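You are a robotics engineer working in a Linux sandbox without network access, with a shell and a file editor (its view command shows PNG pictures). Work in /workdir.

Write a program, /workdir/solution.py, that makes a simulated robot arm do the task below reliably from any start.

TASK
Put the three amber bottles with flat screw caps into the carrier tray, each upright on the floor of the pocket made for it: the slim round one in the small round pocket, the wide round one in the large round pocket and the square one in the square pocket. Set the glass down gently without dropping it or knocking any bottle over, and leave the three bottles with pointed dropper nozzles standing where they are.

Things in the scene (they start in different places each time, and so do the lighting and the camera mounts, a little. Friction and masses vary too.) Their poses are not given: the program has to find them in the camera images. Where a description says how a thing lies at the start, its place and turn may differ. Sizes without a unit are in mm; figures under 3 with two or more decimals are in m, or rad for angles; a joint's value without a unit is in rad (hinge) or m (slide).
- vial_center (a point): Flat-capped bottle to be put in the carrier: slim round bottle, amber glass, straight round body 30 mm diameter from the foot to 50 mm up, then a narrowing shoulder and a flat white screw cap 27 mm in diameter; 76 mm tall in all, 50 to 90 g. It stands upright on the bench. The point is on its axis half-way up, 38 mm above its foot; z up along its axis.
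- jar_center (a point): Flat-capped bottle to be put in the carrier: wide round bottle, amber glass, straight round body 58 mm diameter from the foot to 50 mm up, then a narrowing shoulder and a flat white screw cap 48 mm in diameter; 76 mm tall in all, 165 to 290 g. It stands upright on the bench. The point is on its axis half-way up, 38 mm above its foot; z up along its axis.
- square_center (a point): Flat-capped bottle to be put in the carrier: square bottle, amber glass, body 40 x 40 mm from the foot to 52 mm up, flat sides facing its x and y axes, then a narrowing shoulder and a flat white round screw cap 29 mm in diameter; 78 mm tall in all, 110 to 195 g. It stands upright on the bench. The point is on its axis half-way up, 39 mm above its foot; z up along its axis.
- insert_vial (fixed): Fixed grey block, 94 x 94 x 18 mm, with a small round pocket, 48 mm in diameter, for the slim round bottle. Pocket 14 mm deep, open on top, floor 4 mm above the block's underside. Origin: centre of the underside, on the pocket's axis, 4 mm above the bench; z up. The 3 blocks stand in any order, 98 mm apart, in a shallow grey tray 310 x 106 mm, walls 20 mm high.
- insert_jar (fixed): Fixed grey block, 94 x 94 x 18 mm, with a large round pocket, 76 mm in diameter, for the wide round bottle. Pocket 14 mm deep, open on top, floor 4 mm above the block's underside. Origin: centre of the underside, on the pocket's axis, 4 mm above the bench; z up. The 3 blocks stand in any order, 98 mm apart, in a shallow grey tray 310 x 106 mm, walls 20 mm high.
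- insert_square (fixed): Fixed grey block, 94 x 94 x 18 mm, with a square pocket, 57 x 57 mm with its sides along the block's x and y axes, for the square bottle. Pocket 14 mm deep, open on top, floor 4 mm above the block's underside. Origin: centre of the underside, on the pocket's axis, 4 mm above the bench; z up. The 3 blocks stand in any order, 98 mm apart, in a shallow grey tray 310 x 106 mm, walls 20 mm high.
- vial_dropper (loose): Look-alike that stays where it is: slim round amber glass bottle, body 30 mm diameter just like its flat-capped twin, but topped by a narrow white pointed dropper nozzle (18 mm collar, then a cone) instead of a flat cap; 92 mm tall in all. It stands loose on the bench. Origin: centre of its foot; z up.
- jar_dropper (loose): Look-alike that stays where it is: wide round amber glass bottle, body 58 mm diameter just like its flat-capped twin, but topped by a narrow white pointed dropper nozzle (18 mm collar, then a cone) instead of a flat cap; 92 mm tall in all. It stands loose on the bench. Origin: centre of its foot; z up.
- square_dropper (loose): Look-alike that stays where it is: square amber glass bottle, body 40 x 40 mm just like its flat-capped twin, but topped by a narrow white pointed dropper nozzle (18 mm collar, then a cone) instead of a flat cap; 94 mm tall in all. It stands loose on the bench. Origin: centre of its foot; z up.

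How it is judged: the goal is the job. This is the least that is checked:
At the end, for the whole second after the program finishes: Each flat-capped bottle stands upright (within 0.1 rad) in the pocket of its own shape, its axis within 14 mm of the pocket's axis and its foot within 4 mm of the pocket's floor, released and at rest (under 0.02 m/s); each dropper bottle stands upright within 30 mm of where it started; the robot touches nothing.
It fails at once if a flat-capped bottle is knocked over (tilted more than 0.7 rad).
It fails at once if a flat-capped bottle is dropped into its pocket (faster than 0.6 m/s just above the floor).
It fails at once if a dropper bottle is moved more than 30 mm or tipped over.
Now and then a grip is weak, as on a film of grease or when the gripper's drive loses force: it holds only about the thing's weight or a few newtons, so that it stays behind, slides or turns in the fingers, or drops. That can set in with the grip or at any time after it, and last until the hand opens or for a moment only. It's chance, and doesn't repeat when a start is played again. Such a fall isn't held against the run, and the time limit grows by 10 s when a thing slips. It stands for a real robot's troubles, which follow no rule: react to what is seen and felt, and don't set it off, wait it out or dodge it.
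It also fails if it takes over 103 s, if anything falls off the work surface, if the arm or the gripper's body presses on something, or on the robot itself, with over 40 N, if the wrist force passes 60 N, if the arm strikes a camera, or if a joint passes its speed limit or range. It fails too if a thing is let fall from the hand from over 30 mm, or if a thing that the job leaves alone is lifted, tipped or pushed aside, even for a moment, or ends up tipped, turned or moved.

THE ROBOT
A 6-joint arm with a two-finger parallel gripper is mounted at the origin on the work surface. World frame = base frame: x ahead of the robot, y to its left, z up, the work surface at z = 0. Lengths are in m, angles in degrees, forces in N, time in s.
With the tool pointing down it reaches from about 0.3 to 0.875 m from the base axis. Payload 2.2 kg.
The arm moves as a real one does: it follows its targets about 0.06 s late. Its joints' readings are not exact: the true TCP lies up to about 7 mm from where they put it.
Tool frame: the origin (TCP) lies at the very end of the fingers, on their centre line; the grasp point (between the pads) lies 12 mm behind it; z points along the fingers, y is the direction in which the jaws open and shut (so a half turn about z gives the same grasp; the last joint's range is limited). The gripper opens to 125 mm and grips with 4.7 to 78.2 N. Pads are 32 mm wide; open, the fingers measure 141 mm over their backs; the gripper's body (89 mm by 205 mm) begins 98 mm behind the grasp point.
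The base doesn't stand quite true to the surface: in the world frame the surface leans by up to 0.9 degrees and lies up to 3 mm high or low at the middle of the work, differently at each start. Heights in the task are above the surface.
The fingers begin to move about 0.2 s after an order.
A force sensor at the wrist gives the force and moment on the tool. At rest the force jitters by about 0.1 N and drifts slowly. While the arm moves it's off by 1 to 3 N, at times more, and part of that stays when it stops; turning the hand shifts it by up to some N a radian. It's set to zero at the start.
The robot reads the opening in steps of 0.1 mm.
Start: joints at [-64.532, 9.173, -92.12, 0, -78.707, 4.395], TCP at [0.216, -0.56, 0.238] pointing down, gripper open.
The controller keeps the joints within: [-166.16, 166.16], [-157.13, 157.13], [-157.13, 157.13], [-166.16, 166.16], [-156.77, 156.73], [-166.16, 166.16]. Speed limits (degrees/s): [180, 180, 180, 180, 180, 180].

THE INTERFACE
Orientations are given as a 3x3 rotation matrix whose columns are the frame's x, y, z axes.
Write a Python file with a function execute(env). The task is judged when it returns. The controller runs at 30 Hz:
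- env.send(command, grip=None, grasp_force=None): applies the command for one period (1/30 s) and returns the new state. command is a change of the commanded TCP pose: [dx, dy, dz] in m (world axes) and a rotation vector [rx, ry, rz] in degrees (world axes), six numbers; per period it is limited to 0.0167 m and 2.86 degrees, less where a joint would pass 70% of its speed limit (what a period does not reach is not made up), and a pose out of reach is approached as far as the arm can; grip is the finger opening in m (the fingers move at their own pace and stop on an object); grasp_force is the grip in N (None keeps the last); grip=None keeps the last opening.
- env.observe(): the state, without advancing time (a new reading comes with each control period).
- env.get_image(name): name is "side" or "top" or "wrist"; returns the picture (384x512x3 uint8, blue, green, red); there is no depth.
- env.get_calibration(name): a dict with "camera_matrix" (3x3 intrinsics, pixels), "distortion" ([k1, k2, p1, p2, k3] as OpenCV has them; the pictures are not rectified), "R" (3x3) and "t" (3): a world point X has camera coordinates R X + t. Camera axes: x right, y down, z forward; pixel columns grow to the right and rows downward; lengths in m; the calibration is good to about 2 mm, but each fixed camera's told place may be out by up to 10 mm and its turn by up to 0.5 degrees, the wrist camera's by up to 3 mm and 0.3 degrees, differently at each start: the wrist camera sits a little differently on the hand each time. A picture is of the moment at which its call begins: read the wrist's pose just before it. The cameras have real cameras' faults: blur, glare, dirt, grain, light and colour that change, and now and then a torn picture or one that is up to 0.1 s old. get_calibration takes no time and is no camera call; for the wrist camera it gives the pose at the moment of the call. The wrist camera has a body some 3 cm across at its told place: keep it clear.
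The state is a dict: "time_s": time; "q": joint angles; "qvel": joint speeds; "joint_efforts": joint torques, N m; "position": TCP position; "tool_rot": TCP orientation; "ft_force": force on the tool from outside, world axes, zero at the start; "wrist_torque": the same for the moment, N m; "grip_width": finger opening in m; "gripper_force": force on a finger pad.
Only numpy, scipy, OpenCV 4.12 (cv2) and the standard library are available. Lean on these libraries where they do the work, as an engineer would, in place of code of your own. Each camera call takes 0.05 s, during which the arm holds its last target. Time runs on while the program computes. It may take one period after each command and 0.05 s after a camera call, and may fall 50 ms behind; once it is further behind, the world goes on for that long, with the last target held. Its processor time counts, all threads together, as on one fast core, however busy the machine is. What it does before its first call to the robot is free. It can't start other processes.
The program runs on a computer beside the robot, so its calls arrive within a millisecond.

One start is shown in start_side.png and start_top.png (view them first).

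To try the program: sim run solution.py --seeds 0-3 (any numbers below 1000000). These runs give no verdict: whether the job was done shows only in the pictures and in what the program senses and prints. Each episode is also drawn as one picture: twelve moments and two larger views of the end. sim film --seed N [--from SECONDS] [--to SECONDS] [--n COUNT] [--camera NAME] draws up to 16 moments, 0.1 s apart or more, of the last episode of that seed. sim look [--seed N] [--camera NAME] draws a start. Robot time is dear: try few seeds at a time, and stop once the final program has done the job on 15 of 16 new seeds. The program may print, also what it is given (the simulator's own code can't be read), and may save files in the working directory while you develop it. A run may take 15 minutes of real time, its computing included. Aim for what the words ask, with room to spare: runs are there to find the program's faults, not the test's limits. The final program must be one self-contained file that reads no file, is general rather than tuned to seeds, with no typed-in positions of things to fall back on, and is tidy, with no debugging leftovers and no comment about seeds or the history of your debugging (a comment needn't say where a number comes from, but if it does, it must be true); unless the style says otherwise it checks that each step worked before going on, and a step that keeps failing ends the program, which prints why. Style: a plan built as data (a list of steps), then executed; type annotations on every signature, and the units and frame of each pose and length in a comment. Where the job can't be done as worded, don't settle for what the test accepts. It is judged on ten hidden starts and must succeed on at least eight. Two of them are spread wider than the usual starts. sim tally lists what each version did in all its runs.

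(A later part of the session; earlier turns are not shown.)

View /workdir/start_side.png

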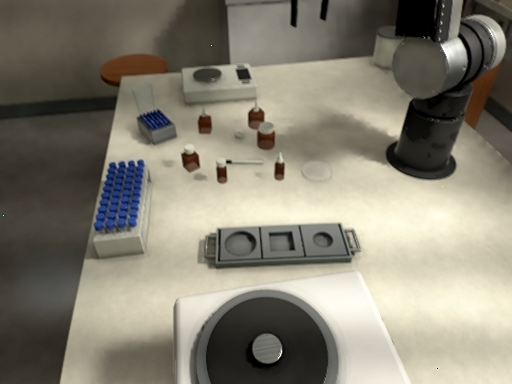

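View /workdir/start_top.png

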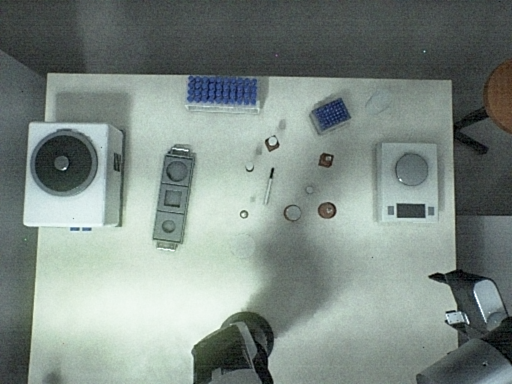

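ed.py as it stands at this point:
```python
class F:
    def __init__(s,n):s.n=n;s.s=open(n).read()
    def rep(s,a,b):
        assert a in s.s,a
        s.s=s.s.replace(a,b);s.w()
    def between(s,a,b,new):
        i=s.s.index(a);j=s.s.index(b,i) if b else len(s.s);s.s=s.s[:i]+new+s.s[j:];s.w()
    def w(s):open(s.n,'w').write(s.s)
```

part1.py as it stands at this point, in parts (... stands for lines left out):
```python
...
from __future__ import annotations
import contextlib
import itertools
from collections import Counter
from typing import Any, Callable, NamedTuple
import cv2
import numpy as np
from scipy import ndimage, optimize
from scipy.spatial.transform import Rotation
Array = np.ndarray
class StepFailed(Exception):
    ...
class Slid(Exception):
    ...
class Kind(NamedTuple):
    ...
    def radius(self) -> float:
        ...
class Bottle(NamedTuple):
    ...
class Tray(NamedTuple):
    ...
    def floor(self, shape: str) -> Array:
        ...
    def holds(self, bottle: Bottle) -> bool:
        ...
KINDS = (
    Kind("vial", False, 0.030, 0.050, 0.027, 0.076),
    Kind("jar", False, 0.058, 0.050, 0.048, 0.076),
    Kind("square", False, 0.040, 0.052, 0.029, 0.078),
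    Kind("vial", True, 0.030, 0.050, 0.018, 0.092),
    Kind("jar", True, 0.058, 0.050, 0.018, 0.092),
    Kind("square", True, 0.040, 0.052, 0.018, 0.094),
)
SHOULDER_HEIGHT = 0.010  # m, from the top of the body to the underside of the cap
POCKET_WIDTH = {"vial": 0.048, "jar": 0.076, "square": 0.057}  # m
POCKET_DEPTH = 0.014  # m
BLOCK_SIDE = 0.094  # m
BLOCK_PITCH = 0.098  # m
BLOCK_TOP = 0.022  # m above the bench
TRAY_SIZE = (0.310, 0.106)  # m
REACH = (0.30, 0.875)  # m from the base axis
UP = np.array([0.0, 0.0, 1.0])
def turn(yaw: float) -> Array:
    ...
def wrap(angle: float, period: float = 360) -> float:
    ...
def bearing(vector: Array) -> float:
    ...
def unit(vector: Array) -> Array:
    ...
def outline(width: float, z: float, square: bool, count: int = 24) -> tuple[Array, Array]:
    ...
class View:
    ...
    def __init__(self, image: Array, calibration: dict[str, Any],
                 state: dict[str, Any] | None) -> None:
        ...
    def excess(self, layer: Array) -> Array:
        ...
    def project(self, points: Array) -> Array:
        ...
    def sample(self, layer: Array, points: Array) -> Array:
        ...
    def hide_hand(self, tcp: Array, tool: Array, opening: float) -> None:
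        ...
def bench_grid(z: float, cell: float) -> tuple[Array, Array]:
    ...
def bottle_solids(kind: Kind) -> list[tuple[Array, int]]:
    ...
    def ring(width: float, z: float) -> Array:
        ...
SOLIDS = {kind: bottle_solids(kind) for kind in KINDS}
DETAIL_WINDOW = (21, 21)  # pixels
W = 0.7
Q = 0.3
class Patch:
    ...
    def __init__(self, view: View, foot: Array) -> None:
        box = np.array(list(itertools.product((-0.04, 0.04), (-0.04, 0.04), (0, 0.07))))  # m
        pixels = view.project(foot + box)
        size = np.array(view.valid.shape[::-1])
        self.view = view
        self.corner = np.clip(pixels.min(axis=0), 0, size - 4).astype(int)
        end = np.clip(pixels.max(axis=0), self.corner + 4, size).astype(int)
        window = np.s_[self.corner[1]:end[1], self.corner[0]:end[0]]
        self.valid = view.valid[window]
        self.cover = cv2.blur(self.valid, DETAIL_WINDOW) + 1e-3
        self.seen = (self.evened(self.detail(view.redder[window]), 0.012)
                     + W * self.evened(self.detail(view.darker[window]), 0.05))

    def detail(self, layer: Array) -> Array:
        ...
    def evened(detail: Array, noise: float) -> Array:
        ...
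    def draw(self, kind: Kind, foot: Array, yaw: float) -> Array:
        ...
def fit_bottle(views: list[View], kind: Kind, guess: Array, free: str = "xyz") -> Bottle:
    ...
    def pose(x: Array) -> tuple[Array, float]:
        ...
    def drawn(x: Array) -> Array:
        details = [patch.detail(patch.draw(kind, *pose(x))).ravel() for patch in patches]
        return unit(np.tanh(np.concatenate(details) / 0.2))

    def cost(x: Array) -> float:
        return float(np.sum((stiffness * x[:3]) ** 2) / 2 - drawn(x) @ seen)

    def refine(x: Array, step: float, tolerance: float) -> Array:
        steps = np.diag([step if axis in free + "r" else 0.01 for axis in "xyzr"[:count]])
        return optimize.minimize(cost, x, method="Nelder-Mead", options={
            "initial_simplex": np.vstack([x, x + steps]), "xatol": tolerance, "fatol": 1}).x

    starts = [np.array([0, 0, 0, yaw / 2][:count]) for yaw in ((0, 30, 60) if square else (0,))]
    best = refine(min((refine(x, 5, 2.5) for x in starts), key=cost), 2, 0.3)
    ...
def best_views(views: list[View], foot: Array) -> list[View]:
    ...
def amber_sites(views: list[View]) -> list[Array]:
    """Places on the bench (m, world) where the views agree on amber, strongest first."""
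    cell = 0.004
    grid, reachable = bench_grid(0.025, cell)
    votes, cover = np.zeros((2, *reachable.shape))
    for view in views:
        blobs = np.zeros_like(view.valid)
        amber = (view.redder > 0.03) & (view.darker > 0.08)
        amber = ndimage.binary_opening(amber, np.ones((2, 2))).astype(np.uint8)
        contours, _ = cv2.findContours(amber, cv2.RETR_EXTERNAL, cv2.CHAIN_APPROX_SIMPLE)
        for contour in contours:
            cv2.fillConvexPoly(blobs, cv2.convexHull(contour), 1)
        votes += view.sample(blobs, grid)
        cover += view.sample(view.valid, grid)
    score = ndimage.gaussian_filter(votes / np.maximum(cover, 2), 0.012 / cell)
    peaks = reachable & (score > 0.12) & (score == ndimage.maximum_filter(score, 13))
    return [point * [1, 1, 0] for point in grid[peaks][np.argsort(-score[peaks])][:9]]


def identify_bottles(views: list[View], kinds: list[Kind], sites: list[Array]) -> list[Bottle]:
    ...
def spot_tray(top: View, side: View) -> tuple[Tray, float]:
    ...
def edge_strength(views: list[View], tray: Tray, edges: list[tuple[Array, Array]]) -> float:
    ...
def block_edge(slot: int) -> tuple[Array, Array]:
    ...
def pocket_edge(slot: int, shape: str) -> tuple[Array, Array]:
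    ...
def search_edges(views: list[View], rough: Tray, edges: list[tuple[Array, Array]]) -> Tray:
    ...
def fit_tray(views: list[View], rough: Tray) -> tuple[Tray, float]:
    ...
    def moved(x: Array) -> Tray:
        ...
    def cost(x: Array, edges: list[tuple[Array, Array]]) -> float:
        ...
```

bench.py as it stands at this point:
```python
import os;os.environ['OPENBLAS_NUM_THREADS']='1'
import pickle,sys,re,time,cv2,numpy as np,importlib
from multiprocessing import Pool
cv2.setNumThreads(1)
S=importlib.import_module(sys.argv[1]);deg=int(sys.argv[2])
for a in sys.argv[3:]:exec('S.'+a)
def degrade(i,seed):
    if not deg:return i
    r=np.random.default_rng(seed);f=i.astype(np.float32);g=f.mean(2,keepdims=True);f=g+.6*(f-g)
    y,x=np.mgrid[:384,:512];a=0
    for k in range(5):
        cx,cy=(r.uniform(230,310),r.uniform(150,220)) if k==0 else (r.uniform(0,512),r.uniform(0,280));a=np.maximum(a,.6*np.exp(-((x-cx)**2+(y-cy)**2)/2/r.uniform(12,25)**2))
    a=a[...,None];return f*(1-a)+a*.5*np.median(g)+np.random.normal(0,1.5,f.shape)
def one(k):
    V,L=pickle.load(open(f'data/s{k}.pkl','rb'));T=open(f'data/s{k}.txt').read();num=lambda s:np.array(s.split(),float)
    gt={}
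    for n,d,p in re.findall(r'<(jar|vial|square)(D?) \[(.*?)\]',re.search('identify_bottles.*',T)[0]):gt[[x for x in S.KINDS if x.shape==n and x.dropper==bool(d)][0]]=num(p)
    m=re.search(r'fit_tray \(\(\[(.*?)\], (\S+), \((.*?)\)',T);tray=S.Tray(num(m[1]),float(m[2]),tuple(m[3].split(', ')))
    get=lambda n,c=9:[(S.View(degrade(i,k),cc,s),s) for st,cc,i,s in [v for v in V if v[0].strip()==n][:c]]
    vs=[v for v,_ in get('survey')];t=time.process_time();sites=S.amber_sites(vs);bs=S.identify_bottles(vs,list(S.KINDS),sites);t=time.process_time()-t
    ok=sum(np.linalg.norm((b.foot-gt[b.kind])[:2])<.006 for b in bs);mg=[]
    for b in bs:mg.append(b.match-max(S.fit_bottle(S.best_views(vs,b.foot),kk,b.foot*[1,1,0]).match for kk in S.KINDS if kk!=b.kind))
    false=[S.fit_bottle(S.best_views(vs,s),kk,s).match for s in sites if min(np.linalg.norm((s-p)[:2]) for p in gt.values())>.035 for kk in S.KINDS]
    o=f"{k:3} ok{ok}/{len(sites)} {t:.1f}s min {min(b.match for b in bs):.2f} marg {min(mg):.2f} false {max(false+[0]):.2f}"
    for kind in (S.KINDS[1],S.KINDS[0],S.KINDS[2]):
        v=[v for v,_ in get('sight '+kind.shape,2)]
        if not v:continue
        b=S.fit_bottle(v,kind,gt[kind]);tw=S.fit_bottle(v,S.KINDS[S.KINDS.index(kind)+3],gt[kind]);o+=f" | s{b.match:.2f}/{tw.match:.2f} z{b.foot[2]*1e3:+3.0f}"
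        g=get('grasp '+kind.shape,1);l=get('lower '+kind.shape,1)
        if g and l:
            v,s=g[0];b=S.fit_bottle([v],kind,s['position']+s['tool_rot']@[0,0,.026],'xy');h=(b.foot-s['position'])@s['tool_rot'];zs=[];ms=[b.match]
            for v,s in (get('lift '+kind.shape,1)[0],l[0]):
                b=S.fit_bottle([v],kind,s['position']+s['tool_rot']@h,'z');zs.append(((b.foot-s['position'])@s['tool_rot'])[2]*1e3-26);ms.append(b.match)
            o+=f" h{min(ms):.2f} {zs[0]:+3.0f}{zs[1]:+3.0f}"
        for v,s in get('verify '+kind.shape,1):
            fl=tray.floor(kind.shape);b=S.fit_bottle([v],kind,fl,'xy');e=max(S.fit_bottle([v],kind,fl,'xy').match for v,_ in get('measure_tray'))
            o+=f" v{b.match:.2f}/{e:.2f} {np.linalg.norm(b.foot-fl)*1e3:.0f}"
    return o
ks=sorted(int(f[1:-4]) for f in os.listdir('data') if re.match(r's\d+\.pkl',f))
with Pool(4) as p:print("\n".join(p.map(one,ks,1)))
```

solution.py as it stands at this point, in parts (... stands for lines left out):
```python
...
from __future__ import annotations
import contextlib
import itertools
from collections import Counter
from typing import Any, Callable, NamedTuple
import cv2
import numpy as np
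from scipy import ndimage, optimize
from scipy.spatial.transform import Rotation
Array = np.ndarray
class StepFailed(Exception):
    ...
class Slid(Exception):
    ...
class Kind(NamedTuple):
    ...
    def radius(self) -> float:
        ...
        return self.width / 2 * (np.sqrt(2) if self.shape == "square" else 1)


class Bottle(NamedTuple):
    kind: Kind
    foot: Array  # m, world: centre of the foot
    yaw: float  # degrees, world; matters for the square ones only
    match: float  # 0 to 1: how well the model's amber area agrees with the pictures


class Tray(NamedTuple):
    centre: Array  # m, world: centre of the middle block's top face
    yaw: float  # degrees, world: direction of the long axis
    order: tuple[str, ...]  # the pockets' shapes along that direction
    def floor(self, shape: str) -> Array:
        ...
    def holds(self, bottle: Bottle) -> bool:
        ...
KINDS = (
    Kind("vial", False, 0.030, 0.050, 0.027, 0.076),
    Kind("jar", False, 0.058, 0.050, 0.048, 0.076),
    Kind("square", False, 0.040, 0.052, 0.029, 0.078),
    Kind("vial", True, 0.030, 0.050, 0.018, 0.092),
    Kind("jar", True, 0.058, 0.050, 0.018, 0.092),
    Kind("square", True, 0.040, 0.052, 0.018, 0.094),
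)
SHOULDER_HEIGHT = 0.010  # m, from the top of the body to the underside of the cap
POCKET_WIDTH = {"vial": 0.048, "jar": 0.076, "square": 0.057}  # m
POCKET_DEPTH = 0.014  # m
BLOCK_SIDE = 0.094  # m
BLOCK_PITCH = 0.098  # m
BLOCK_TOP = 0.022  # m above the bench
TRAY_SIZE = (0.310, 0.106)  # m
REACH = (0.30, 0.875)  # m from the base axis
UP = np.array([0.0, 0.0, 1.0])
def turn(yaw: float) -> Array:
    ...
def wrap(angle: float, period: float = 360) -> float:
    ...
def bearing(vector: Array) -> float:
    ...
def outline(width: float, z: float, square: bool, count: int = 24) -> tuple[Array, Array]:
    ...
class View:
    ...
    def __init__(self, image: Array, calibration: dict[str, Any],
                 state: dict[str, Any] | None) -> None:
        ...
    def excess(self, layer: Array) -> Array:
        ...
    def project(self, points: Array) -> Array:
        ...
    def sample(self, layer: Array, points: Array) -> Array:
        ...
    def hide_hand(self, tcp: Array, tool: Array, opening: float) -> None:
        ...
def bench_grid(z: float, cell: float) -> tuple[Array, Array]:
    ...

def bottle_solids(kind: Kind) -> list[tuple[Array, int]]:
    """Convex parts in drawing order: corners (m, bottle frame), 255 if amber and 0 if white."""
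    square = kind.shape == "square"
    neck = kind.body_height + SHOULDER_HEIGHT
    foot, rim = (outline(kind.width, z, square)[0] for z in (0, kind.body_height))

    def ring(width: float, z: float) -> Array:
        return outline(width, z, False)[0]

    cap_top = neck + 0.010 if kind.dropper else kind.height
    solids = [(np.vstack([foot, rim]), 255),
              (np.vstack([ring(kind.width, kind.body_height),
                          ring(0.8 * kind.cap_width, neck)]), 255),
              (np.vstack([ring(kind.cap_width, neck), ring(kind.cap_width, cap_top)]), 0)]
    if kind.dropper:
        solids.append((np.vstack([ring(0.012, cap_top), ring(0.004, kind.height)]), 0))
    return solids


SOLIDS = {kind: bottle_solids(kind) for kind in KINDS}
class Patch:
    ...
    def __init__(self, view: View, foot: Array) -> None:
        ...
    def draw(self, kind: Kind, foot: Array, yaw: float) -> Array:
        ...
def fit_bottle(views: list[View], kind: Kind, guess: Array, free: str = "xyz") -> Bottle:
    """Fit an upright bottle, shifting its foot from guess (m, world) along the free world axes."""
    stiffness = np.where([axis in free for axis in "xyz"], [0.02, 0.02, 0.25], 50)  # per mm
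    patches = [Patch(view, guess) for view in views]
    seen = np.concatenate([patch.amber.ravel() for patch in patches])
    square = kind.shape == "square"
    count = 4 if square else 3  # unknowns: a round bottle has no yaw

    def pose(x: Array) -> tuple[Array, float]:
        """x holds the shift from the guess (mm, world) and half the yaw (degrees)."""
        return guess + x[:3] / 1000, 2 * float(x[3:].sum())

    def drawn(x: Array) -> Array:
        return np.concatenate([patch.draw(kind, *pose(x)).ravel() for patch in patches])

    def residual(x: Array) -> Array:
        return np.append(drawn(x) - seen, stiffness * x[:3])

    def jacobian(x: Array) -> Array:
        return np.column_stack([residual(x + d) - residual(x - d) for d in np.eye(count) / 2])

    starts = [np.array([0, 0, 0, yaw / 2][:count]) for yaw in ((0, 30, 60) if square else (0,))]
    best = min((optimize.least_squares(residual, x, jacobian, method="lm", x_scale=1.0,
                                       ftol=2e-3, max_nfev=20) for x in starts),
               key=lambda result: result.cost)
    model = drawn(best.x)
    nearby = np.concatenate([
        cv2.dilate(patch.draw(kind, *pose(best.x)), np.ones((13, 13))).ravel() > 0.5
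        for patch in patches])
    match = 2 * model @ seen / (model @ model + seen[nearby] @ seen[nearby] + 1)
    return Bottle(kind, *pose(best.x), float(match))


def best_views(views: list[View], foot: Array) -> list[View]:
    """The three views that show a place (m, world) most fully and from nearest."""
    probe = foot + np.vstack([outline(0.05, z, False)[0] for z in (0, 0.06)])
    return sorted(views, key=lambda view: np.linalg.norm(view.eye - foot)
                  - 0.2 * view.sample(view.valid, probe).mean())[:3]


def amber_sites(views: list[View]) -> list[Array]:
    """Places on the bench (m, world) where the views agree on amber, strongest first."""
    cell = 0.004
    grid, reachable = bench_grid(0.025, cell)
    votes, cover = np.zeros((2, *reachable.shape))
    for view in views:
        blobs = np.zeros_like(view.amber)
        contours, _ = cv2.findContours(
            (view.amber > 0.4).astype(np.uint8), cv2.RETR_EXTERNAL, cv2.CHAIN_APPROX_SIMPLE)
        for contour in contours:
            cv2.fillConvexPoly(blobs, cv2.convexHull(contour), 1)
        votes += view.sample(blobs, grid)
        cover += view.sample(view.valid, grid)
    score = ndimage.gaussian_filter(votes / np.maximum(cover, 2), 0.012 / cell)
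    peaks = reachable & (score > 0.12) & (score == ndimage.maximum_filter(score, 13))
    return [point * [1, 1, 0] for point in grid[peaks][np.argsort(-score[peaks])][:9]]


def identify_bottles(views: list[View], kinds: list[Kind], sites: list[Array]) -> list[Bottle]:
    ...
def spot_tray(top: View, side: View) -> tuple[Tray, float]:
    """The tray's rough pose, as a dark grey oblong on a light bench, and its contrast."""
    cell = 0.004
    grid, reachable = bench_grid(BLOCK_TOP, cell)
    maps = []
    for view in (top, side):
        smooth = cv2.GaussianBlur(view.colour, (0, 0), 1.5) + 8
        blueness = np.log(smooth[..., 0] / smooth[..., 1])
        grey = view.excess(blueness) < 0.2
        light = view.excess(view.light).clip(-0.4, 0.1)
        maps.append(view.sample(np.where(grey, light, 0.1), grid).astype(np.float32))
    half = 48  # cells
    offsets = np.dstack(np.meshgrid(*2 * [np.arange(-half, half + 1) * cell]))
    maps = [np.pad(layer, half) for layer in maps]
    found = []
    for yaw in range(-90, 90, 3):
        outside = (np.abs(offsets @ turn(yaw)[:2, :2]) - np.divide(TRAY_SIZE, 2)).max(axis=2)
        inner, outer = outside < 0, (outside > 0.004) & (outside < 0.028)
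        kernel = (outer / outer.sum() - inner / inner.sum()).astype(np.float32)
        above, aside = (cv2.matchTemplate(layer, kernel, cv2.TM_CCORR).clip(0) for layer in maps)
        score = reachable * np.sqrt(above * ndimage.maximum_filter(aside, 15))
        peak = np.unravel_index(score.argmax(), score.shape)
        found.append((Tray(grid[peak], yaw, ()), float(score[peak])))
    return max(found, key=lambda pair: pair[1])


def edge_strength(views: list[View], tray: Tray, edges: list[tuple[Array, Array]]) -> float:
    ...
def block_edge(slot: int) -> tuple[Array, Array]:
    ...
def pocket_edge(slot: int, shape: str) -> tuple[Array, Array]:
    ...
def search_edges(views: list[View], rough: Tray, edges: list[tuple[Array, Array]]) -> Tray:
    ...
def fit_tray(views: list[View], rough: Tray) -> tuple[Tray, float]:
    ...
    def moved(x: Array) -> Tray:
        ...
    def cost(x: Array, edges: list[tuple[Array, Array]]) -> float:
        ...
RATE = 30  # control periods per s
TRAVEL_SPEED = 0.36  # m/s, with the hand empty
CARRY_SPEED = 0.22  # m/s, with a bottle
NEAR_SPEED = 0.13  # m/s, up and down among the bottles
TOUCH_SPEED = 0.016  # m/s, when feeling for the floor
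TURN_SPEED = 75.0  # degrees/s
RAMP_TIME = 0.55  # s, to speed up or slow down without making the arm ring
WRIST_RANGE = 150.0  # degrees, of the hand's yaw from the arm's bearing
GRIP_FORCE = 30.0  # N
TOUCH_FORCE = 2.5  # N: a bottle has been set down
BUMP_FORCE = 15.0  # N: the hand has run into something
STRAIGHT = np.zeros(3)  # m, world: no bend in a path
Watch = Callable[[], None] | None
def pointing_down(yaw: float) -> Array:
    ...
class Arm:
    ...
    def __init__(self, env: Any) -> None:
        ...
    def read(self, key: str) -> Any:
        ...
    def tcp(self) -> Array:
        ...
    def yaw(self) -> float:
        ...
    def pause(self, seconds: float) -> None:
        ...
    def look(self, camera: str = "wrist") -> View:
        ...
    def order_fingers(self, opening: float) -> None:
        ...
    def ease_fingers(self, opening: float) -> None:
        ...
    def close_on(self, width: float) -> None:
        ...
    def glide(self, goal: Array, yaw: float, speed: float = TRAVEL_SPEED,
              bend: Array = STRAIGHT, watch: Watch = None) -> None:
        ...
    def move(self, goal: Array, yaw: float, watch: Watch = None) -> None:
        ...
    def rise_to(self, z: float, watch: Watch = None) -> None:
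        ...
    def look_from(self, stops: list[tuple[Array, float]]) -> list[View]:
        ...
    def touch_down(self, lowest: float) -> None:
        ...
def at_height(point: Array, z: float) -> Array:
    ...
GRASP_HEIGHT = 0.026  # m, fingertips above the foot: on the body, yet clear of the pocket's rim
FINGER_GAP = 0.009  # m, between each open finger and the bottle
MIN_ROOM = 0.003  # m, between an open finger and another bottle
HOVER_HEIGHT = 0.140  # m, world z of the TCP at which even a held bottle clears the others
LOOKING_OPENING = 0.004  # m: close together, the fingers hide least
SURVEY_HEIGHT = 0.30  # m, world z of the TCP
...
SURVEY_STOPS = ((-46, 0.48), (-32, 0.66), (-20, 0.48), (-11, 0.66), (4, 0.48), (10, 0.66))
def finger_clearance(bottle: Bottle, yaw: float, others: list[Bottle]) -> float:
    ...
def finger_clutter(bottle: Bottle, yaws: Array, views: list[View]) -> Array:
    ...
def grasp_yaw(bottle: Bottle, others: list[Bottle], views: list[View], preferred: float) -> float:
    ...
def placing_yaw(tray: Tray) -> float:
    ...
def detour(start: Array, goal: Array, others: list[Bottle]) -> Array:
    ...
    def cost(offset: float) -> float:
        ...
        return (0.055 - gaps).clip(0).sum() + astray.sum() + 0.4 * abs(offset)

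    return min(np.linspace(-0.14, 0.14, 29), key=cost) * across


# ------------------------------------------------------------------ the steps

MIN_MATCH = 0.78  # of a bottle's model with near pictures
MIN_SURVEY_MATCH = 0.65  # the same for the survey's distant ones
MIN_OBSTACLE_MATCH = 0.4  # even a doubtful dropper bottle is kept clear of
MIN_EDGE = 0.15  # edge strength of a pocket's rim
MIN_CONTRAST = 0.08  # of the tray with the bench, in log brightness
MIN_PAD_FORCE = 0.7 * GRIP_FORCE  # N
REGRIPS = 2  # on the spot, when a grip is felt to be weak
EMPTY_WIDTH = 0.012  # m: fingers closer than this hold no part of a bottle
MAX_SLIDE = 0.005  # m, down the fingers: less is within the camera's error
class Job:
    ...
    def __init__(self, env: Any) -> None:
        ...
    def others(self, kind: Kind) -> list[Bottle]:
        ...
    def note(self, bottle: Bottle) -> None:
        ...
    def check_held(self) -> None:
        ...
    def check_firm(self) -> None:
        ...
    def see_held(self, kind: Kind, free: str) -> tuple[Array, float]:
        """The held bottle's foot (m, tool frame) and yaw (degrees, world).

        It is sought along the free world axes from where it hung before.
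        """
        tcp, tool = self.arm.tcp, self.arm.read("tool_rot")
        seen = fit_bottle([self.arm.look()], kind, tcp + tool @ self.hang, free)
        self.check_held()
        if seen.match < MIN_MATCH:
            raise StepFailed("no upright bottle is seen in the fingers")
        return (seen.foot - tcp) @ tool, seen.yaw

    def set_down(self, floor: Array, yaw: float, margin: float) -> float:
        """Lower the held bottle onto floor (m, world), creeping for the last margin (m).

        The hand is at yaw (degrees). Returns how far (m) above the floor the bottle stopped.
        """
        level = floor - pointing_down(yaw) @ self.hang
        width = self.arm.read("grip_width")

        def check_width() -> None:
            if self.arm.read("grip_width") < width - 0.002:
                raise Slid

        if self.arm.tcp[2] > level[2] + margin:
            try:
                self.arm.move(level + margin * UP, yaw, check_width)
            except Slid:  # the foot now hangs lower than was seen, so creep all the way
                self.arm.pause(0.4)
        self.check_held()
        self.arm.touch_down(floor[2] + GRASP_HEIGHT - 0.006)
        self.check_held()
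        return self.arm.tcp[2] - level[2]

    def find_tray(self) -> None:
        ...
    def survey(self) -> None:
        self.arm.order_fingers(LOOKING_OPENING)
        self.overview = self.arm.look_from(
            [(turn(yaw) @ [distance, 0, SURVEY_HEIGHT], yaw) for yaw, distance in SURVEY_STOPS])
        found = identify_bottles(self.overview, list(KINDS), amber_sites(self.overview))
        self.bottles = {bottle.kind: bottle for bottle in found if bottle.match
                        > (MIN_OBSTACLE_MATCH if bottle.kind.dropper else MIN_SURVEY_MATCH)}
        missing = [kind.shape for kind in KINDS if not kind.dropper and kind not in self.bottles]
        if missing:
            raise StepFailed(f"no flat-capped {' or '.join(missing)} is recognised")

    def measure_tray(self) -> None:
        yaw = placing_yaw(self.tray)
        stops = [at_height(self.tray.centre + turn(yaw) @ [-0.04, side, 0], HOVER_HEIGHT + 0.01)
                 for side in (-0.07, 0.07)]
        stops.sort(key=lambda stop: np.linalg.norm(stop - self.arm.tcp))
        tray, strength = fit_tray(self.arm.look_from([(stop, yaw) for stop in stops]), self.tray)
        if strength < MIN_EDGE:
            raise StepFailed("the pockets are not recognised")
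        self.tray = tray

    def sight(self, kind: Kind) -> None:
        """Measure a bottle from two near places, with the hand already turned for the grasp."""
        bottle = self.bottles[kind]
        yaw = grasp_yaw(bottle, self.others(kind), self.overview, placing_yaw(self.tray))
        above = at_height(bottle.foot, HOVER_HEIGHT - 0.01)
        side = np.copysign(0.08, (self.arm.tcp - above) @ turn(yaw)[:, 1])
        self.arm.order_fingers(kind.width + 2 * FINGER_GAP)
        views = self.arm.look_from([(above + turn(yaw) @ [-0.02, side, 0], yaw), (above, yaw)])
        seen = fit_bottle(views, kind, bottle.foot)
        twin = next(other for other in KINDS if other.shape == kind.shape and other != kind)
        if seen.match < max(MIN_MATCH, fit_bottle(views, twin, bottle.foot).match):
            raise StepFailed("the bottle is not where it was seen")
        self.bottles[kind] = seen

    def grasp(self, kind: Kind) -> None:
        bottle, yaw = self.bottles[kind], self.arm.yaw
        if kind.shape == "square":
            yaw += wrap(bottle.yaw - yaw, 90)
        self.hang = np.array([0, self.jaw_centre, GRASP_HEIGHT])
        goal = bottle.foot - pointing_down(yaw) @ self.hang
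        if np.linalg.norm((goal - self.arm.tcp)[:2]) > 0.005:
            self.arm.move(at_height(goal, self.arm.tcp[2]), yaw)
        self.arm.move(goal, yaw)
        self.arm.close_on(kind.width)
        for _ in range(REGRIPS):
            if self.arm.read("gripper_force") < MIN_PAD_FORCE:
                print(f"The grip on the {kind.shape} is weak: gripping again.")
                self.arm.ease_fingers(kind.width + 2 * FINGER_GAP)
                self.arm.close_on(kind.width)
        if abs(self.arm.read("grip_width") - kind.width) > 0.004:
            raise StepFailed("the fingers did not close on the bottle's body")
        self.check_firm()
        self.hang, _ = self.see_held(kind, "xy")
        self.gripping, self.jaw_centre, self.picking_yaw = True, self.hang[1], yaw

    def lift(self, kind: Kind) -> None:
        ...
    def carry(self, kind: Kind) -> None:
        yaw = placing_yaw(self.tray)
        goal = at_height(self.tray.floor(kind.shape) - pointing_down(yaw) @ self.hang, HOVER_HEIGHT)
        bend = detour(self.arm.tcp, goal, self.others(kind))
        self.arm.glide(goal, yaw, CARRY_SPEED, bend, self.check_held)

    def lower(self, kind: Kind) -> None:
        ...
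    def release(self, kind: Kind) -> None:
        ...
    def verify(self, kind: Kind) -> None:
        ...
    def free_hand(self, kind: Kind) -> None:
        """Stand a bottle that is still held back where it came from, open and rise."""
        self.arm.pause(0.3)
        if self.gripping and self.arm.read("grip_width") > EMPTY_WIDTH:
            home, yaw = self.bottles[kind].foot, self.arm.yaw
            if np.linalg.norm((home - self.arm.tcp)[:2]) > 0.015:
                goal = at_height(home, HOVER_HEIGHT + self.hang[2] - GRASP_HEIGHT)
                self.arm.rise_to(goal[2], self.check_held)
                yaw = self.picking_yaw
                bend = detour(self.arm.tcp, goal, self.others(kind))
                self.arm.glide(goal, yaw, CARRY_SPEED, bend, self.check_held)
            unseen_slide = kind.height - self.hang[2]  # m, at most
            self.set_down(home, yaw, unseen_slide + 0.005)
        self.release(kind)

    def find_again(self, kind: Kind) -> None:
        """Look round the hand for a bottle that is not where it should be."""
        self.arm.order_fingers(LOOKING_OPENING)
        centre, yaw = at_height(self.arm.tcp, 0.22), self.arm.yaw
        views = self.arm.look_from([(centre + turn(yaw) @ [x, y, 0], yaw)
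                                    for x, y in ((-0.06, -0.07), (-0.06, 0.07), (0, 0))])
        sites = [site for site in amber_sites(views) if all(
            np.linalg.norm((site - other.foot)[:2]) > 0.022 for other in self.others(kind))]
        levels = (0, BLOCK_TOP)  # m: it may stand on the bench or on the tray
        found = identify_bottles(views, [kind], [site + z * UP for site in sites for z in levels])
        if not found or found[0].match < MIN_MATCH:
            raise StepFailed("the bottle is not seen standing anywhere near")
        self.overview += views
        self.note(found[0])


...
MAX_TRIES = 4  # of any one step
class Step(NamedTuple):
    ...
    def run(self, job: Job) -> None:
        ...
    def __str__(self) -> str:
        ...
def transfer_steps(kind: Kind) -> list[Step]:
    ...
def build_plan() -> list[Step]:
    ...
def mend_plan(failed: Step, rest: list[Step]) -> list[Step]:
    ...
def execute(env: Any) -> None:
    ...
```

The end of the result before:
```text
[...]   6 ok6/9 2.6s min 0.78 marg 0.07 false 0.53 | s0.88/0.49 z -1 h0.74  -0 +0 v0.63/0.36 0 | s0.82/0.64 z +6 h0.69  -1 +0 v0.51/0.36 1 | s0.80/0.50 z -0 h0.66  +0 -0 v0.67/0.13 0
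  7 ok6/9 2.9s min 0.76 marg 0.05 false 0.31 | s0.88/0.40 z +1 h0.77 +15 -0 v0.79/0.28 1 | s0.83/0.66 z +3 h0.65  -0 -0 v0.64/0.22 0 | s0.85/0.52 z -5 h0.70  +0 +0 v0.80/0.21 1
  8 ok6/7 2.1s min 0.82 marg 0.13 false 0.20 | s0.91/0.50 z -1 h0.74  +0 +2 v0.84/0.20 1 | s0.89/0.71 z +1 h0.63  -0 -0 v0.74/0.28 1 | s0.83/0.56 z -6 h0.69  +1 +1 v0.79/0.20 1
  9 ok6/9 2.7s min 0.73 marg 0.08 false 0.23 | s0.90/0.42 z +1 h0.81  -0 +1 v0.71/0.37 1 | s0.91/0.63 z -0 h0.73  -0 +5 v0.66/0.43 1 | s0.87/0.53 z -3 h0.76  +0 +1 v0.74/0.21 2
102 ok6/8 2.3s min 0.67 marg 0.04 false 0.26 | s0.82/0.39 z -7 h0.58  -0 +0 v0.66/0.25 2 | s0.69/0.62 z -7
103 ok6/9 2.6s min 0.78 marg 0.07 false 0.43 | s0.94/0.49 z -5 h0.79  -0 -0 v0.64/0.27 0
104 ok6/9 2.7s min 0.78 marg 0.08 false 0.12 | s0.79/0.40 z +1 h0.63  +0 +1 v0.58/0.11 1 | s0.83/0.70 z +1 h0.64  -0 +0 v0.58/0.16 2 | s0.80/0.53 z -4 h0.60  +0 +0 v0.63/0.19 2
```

```bash
cd /workdir; python3 - <<'E'
from ed import F
f=F('part1.py')
f.between("        amber = (view.redder > 0.03)","        contours, _",'''        redder, darker = (
            cv2.morphologyEx(cv2.GaussianBlur(layer, (0, 0), 1), cv2.MORPH_TOPHAT, np.ones((55, 55)))
            for layer in (view.redder, view.darker))
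        strong = 0.35 * ndimage.maximum_filter(redder * view.valid, 25)
        amber = ((redder > np.maximum(strong, 0.05)) & (darker > 0.15) & (view.redder > 0.015)
                 & (view.valid > 0)).astype(np.uint8)
''')
f.rep('''            cv2.fillConvexPoly(blobs, cv2.convexHull(contour), 1)''','''            if 4 < min(cv2.minAreaRect(contour)[1]) < 70:  # pixels: neither a line nor an expanse
                cv2.fillConvexPoly(blobs, cv2.convexHull(contour), 1)''')
f.rep("[:9]]","[:16]]")
E
cat part1.py part2.py > new.py; python3 bench.py new 0 W=0.4; python3 bench.py new 1 W=0.4
cat > t8.py <<'E'
import os;os.environ['OPENBLAS_NUM_THREADS']='1'
import pickle,re,numpy as np,new as S
np.set_printoptions(precision=1,suppress=True,linewidth=170)
C={k:[] for k in S.KINDS[:3]}
for k in (4,5,6,7,8,9,104):
    V,L=pickle.load(open(f'data/s{k}.pkl','rb'));T=open(f'data/s{k}.txt').read()
    for kind in C:
        t=T[T.rindex('sight '+kind.shape):];p=np.array(re.search(r'\[(.*?)\]',t)[1].split(),float);st=float(re.search(r'stopped (\S+)',t)[1])
        C[kind].append(([S.View(i,c,s) for n,c,i,s in V if n=='sight '+kind.shape][-2:],p,p[2]-st))
for W in (.4,.7):
  S.W=W
  for sh in (.008,.010,.012,.014):
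    S.SHOULDER_HEIGHT=sh
    for kk in S.KINDS:S.SOLIDS[kk]=S.bottle_solids(kk)
    print(W,sh,end=' ')
    for kind in C:
        r=[(S.fit_bottle(v,kind,p*[1,1,0]+[.002,-.002,0]),z) for v,p,z in C[kind]]
        print(kind.shape,'%.3f'%np.mean([b.match for b,z in r]),np.array([b.foot[2]-z for b,z in r])*1e3,end=' ')
    print()
E
python3 t8.py
```

```text
  0 ok6/9 2.4s min 0.81 marg 0.13 false 0.43 | s0.92/0.37 z +7 h0.88  -0 -0 v0.87/0.45 1 | s0.93/0.68 z +3 h0.81  -0 +0 v0.80/0.28 2 | s0.87/0.51 z -1 h0.81  -0 +0 v0.85/0.43 2
  1 ok6/10 2.8s min 0.84 marg 0.14 false 0.53 | s0.94/0.48 z -5 h0.87  +0 -0 v0.77/0.29 1 | s0.93/0.72 z -4 h0.80  +1 +1 v0.80/0.37 1 | s0.88/0.54 z -4 h0.74  +0 +0 v0.85/0.25 5
  2 ok6/7 2.0s min 0.81 marg 0.11 false 0.26 | s0.96/0.45 z -3 h0.94  -0 +4 v0.87/0.35 1 | s0.94/0.70 z -3 h0.90  -0 -0 v0.89/0.24 2 | s0.90/0.56 z-12 h0.82  +0 -0 v0.90/0.18 3
  3 ok6/7 2.1s min 0.84 marg 0.11 false 0.38 | s0.96/0.44 z -3 v0.84/0.40 2 | s0.93/0.68 z +1 v0.76/0.55 0 | s0.85/0.53 z -5
  4 ok6/6 1.8s min 0.77 marg 0.11 false 0.00 | s0.93/0.40 z -1 h0.81 +16 +9 v0.88/0.29 1 | s0.92/0.62 z +1 h0.77 +16 -2 v0.84/0.28 0 | s0.86/0.52 z -7 h0.70  +0 -0 v0.86/0.31 1
  5 ok6/14 4.0s min 0.82 marg 0.16 false 0.39 | s0.94/0.45 z -5 h0.88  -0 +0 v0.75/0.45 1 | s0.95/0.67 z +0 h0.84  -0 -0 v0.71/0.38 1 | s0.85/0.53 z -6 h0.75  +0 +0 v0.81/0.50 2
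  6 ok6/9 2.4s min 0.79 marg 0.09 false 0.34 | s0.91/0.51 z -0 h0.81  -0 +0 v0.76/0.19 1 | s0.88/0.73 z +4 h0.75  -1 +1 v0.77/0.22 1 | s0.80/0.50 z -1 h0.73  +0 +0 v0.77/0.21 0
  7 ok6/8 2.3s min 0.78 marg 0.07 false 0.30 | s0.91/0.43 z +1 h0.86 +15 -0 v0.88/0.37 1 | s0.87/0.73 z +3 h0.77  -0 -0 v0.83/0.33 1 | s0.86/0.53 z -4 h0.74  +0 +0 v0.89/0.21 1
  8 ok6/9 2.5s min 0.83 marg 0.14 false 0.35 | s0.94/0.52 z -1 h0.81  -0 +1 v0.90/0.29 1 | s0.93/0.72 z +1 h0.77  -0 +0 v0.88/0.28 1 | s0.85/0.56 z -5 h0.71  +1 +1 v0.86/0.21 1
  9 ok6/7 2.1s min 0.75 marg 0.07 false 0.50 | s0.93/0.45 z +0 h0.86  -0 +1 v0.82/0.43 1 | s0.93/0.66 z +1 h0.80  -0 +5 v0.81/0.23 1 | s0.88/0.53 z -3 h0.79  +1 +1 v0.86/0.23 2
102 ok6/7 2.0s min 0.76 marg 0.06 false 0.28 | s0.92/0.43 z -7 h0.80  -0 -0 v0.83/0.30 2 | s0.89/0.75 z -8
103 ok6/8 2.3s min 0.78 marg 0.09 false 0.47 | s0.95/0.52 z -5 h0.85  -0 -0 v0.72/0.34 1
104 ok6/9 2.8s min 0.81 marg 0.11 false 0.53 | s0.87/0.46 z -1 h0.76  +0 +1 v0.72/0.15 1 | s0.92/0.74 z +0 h0.74  +0 +0 v0.80/0.45 2 | s0.82/0.54 z -4 h0.67  +0 +0 v0.75/0.21 2
  0 ok6/7 1.9s min 0.79 marg 0.11 false 0.44 | s0.91/0.35 z +3 h0.82  -0 -0 v0.84/0.16 1 | s0.91/0.67 z +1 h0.77  +0 +1 v0.75/0.34 2 | s0.85/0.49 z -2 h0.79  +0 +1 v0.81/0.35 2
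  1 ok6/9 2.4s min 0.82 marg 0.13 false 0.43 | s0.90/0.45 z -5 h0.78  -0 -0 v0.73/0.20 1 | s0.90/0.68 z -5 h0.71  +1 +0 v0.70/0.20 1 | s0.85/0.52 z -4 h0.69  +0 +0 v0.78/0.19 5
  2 ok6/7 1.9s min 0.78 marg 0.09 false 0.32 | s0.86/0.39 z -1 h0.86  -0 +4 v0.76/0.23 1 | s0.84/0.63 z -2 h0.85  +0 -0 v0.76/0.20 2 | s0.85/0.51 z-12 h0.78  -0 +0 v0.82/0.12 2
  3 ok6/7 1.9s min 0.79 marg 0.10 false 0.33 | s0.91/0.39 z -3 v0.73/0.28 2 | s0.89/0.64 z +3 v0.67/0.35 0 | s0.82/0.51 z -5
  4 ok6/6 1.6s min 0.76 marg 0.11 false 0.00 | s0.87/0.37 z -0 h0.70 +16 +8 v0.83/0.17 1 | s0.88/0.62 z -3 h0.70 +16 -2 v0.74/0.20 1 | s0.85/0.51 z -7 h0.67  +0 -0 v0.84/0.09 1
  5 ok6/8 2.2s min 0.79 marg 0.13 false 0.46 | s0.90/0.41 z -5 h0.76  -0 -0 v0.68/0.32 1 | s0.87/0.60 z +1 h0.71  -0 -0 v0.62/0.35 1 | s0.82/0.51 z -6 h0.64  -0 -1 v0.76/0.28 2
  6 ok6/8 2.0s min 0.76 marg 0.09 false 0.35 | s0.87/0.48 z -2 h0.75  -0 -0 v0.66/0.19 1 | s0.80/0.64 z +5 h0.72  -0 +0 v0.51/0.22 1 | s0.77/0.48 z -0 h0.68  +1 +0 v0.70/0.17 0
  7 ok6/8 2.1s min 0.74 marg 0.04 false 0.29 | s0.84/0.39 z +2 h0.74 +15 -0 v0.81/0.10 1 | s0.81/0.65 z +2 h0.63  +0 -0 v0.65/0.20 0 | s0.82/0.50 z -5 h0.71  +1 +1 v0.84/0.11 1
  8 ok6/9 2.3s min 0.80 marg 0.13 false 0.45 | s0.91/0.48 z -2 h0.72  +0 +0 v0.86/0.13 1 | s0.89/0.67 z +1 h0.64  -1 -0 v0.79/0.20 1 | s0.82/0.54 z -2 h0.73  +0 +1 v0.83/0.16 1
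  9 ok6/6 1.6s min 0.72 marg 0.06 false 0.00 | s0.90/0.42 z -1 h0.81  -0 +1 v0.75/0.25 1 | s0.88/0.61 z +2 h0.74  -0 +5 v0.72/0.14 1 | s0.86/0.52 z -3 h0.76  +0 +0 v0.80/0.17 2
102 ok6/7 1.9s min 0.66 marg 0.06 false 0.27 | s0.78/0.34 z -6 h0.55  +1 +1 v0.61/0.22 2 | s0.67/0.56 z -8
103 ok6/9 2.5s min 0.76 marg 0.06 false 0.40 | s0.93/0.51 z -5 h0.83  +0 +1 v0.67/0.26 1
104 ok6/8 2.3s min 0.76 marg 0.07 false 0.37 | s0.76/0.39 z +1 h0.63  -1 -0 v0.58/0.03 1 | s0.80/0.65 z +1 h0.64  -1 +0 v0.61/0.12 2 | s0.78/0.51 z -5 h0.62  +1 +1 v0.65/0.11 1
0.4 0.008 vial 0.915 [8.1 5.8 2.2 7.4 7.8 5.7 6.3] jar 0.919 [4.3 2.7 4.  4.3 2.5 3.2 4.1] square 0.835 [0.9 1.5 1.4 2.4 0.5 4.6 1.9] 
0.4 0.01 vial 0.916 [7.6 7.  0.6 7.  6.  6.6 5.4] jar 0.918 [2.6 4.5 1.4 4.1 2.5 2.6 3.2] square 0.849 [0.8 0.1 1.2 0.6 1.3 0.5 1.2] 
0.4 0.012 vial 0.915 [6.4 1.9 1.5 5.4 5.9 6.4 5.1] jar 0.914 [ 3.3  0.2  1.5  2.5 -0.3  0.5  5.4] square 0.859 [-1.2 -1.3  0.7 -0.7 -1.4 -1.5  1. ] 
0.4 0.014 vial 0.908 [ 7.7  1.5 -0.2  5.2  5.5  1.2  4.9] jar 0.909 [ 1.2 -0.9  0.5 -0.  -0.9 -1.5  4.5] square 0.865 [-0.4 -1.8 -0.  -0.4 -2.4 -0.4 -0.3] 
0.7 0.008 vial 0.915 [8.1 5.7 2.3 7.5 7.2 5.6 9.1] jar 0.918 [4.5 2.3 4.1 4.5 3.1 3.7 4.6] square 0.839 [0.9 1.7 1.9 2.4 0.6 4.7 1.5] 
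0.7 0.01 vial 0.918 [8.3 5.3 1.2 6.8 5.9 4.8 6.9] jar 0.917 [5.  4.6 1.7 4.5 3.1 2.2 3.3] square 0.853 [ 1.4  0.4  1.4  0.8 -0.   0.7  2. ] 
0.7 0.012 vial 0.915 [5.8 5.1 1.9 6.5 5.9 5.5 5.5] jar 0.916 [4.3 2.9 0.2 2.6 2.6 0.4 3.7] square 0.864 [-0.7 -0.6  1.4 -0.6 -0.4 -0.5 -0. ] 
0.7 0.014 vial 0.912 [4.8 2.2 1.2 6.2 4.5 2.2 3.8] jar 0.912 [ 0.4 -1.2 -1.2  1.8  0.8 -0.4  5.4] square 0.870 [ 0.5 -1.6  1.   0.4 -1.5 -0.9 -0.7]
```

```bash
cd /workdir; python3 - <<'E'
from ed import F
f=F('part1.py')
f.rep("W = 0.7\nQ = 0.3\n","");f.rep("+ W * self","+ 0.5 * self");f.rep("Q * float","0.3 * float")
f.rep("SHOULDER_HEIGHT = 0.010  # m, from","SHOULDER_HEIGHT = 0.013  # m, roughly, from")
f.between("def amber_sites","    score = ndimage.gaussian_filter(votes",'''def amber_blobs(view: View) -> Array:
    """A layer that is 1 on bottle-sized spots redder and darker than what surrounds them."""
    redder, darker = (
        cv2.morphologyEx(cv2.GaussianBlur(layer, (0, 0), 1), cv2.MORPH_TOPHAT, np.ones((55, 55)))
        for layer in (view.redder, view.darker))
    enough = np.maximum(0.35 * ndimage.maximum_filter(redder * view.valid, 25), 0.05)
    amber = (redder > enough) & (darker > 0.15) & (view.redder > 0.015) & (view.valid > 0)
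    contours, _ = cv2.findContours(
        amber.astype(np.uint8), cv2.RETR_EXTERNAL, cv2.CHAIN_APPROX_SIMPLE)
    blobs = np.zeros_like(view.valid)
    for contour in contours:
        if 4 < min(cv2.minAreaRect(contour)[1]) < 70:  # pixels: neither a line nor an expanse
            cv2.fillConvexPoly(blobs, cv2.convexHull(contour), 1)
    return blobs


def amber_sites(views: list[View]) -> list[Array]:
    """Places on the bench (m, world) where the views agree on amber, strongest first."""
    cell = 0.004  # m
    grid, reachable = bench_grid(0.025, cell)
    votes = sum(view.sample(amber_blobs(view), grid) for view in views)
    cover = sum(view.sample(view.valid, grid) for view in views)
''')
f.rep("    cell = 0.004\n","    cell = 0.004  # m\n")
f.rep("# 0 to 1: how well the model's amber area agrees with the pictures","# correlation of the model with the pictures")
f.rep('''    def refine(x: Array, step: float, tolerance: float) -> Array:
        steps = np.diag([step if axis in free + "r" else 0.01 for axis in "xyzr"[:count]])''','''    def refine(x: Array, step: float, tolerance: float) -> Array:
        steps = np.diag(np.where([*loose, True][:count], step, 0.01))''')
f.rep('''    stiffness = np.where([axis in free for axis in "xyz"], ''','''    loose = [axis in free for axis in "xyz"]
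    stiffness = np.where(loose, ''')
f.rep('''    def ring(width: float, z: float) -> Array:
''','''    def ring(width: float, z: float) -> Array:  # m, bottle frame
''')
f.rep("    neck = kind.body_height + SHOULDER_HEIGHT\n","    neck = kind.body_height + SHOULDER_HEIGHT  # m above the foot\n")
f.rep("if kind.dropper else kind.height\n","if kind.dropper else kind.height  # m above the foot\n")
f=F('part2.py')
f.between("MIN_MATCH =","MIN_EDGE",'''MIN_MATCH = 0.6  # of a bottle's model with the pictures
MIN_HELD_MATCH = 0.5  # the same for a bottle that the fingers feel and partly hide
MIN_OBSTACLE_MATCH = 0.4  # even a doubtful dropper bottle is kept clear of
''')
f.rep("else MIN_SURVEY_MATCH","else MIN_MATCH")
f.rep('''        if seen.match < MIN_MATCH:
            raise StepFailed("no upright''','''        if seen.match < MIN_HELD_MATCH:
            raise StepFailed("no upright''')
f.rep("for side in (-0.07, 0.07)]\n","for side in (-0.07, 0.07)]  # m, world\n")
f.rep("HOVER_HEIGHT - 0.01)\n","HOVER_HEIGHT - 0.01)  # m, world\n")
f.rep("@ turn(yaw)[:, 1])\n","@ turn(yaw)[:, 1])  # m, along the jaws\n")
f.rep("        goal = bottle.foot - pointing_down(yaw) @ self.hang\n","        goal = bottle.foot - pointing_down(yaw) @ self.hang  # m, world\n")
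f.rep("        level = floor - pointing_down(yaw) @ self.hang\n","        level = floor - pointing_down(yaw) @ self.hang  # m, world: the TCP once the foot is down\n")
f.rep("self.arm.tcp, 0.22), self.arm.yaw\n","self.arm.tcp, 0.22), self.arm.yaw  # m and degrees, world\n")
f.rep("""        goal = at_height(self.tray.floor(kind.shape) - pointing_down(yaw) @ self.hang, HOVER_HEIGHT)
""","""        floor = self.tray.floor(kind.shape)
        goal = at_height(floor - pointing_down(yaw) @ self.hang, HOVER_HEIGHT)  # m, world
""")
f.rep("self.hang[2] - GRASP_HEIGHT)\n","self.hang[2] - GRASP_HEIGHT)  # m, world\n")
E
cat part1.py part2.py > solution.py; awk 'length>100' solution.py; python3 bench.py solution 0 && sim run solution.py --seeds 102-104
```

```text
  0 ok6/9 2.4s min 0.80 marg 0.10 false 0.42 | s0.93/0.38 z +1 h0.84  +1 +1 v0.84/0.47 1 | s0.93/0.67 z -1 h0.78  +0 +1 v0.76/0.39 1 | s0.88/0.49 z -3 h0.79  +0 +1 v0.83/0.44 2
  1 ok6/10 2.7s min 0.84 marg 0.13 false 0.52 | s0.93/0.49 z -7 h0.81  +0 +1 v0.75/0.35 1 | s0.93/0.70 z -7 h0.75  +2 +2 v0.79/0.38 1 | s0.89/0.53 z -6 h0.68  +2 +3 v0.84/0.28 6
  2 ok6/7 2.0s min 0.80 marg 0.09 false 0.26 | s0.95/0.46 z -6 h0.90  +1 +5 v0.85/0.36 1 | s0.94/0.68 z -5 h0.86  +1 +0 v0.85/0.24 2 | s0.91/0.55 z-12 h0.77  +1 +0 v0.89/0.13 3
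  3 ok6/7 2.1s min 0.84 marg 0.09 false 0.40 | s0.95/0.44 z -5 v0.81/0.41 2 | s0.91/0.65 z +3 v0.74/0.56 1 | s0.87/0.52 z -7
  4 ok6/6 1.6s min 0.77 marg 0.09 false 0.00 | s0.92/0.41 z -3 h0.73 +18+11 v0.86/0.30 1 | s0.90/0.61 z +1 h0.71 +15 -2 v0.82/0.36 1 | s0.88/0.52 z -7 h0.67  +1 +0 v0.84/0.30 1
  5 ok6/14 3.4s min 0.83 marg 0.16 false 0.38 | s0.95/0.45 z -9 h0.87  -0 +0 v0.73/0.46 1 | s0.94/0.66 z -3 h0.79  +0 +1 v0.68/0.38 0 | s0.87/0.52 z -7 h0.73  +1 +1 v0.80/0.50 3
  6 ok6/9 2.2s min 0.79 marg 0.08 false 0.33 | s0.91/0.51 z -3 h0.77  +1 +1 v0.74/0.33 1 | s0.89/0.72 z +1 h0.72  -1 +1 v0.76/0.26 1 | s0.83/0.49 z -0 h0.70  +1 +0 v0.75/0.20 1
  7 ok6/8 2.1s min 0.78 marg 0.05 false 0.31 | s0.91/0.43 z -1 h0.82 +17 +1 v0.87/0.41 1 | s0.88/0.73 z -0 h0.73  -0 -0 v0.83/0.35 1 | s0.88/0.52 z -6 h0.71  +1 +1 v0.89/0.25 2
  8 ok6/9 2.3s min 0.84 marg 0.11 false 0.36 | s0.94/0.52 z -4 h0.74  +0 +1 v0.88/0.29 1 | s0.93/0.71 z -1 h0.74  +0 +2 v0.85/0.23 1 | s0.87/0.55 z -4 h0.67  +2 +3 v0.84/0.21 2
  9 ok6/7 1.9s min 0.75 marg 0.05 false 0.47 | s0.92/0.44 z -2 h0.81  +1 +1 v0.80/0.44 1 | s0.92/0.64 z -3 h0.73  -0 +5 v0.77/0.38 1 | s0.89/0.52 z -4 h0.73  +2 +1 v0.83/0.36 2
102 ok6/7 1.8s min 0.76 marg 0.06 false 0.28 | s0.92/0.43 z -7 h0.78  +0 +1 v0.81/0.29 2 | s0.90/0.75 z -9
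103 ok6/8 2.0s min 0.78 marg 0.07 false 0.47 | s0.93/0.52 z -6 h0.80  +1 +1 v0.71/0.35 1
104 ok6/9 2.3s min 0.82 marg 0.08 false 0.53 | s0.87/0.46 z +0 h0.73  +0 +2 v0.71/0.12 1 | s0.92/0.74 z +1 h0.70  +1 +1 v0.79/0.47 2 | s0.84/0.53 z -6 h0.65  +1 +1 v0.74/0.22 2
seed 102: ran (69.79 s, 3.01 s of it while the program computed)
  peaks (forces smoothed over 0.04 s; joint_speed as a share of its limit): {'wrist_N': 12.37, 'joint_speed': 0.41}
  printed:
    The jar is in its pocket, 1.6 mm off centre.
    The vial is in its pocket, 1.8 mm off centre.
    The square is in its pocket, 1.5 mm off centre.
    All three bottles were seen standing in their pockets.
seed 103: ran (79.49 s, 3.48 s of it while the program computed)
  peaks (forces smoothed over 0.04 s; joint_speed as a share of its limit): {'wrist_N': 7.38, 'joint_speed': 0.34}
  printed:
    lift (jar) failed: the bottle slid in the fingers
    The jar is in its pocket, 0.8 mm off centre.
    The vial is in its pocket, 2.0 mm off centre.
    The square is in its pocket, 1.3 mm off centre.
    All three bottles were seen standing in their pockets.
seed 104: ran (81.66 s, 4.04 s of it while the program computed)
  peaks (forces smoothed over 0.04 s; joint_speed as a share of its limit): {'wrist_N': 10.87, 'joint_speed': 0.4}
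  printed:
    The jar is in its pocket, 1.5 mm off centre.
    The vial is in its pocket, 1.4 mm off centre.
    lift (square) failed: the grip is weak
    The grip on the square is weak: gripping again.
    The square is in its pocket, 1.0 mm off centre.
    All three bottles were seen standing in their pockets.
seed 102 drawn, picture: /workdir/pics/film_29_102.png
seed 103 drawn, picture: /workdir/pics/film_29_103.png
seed 104 drawn, picture: /workdir/pics/film_29_104.png
3 run
```

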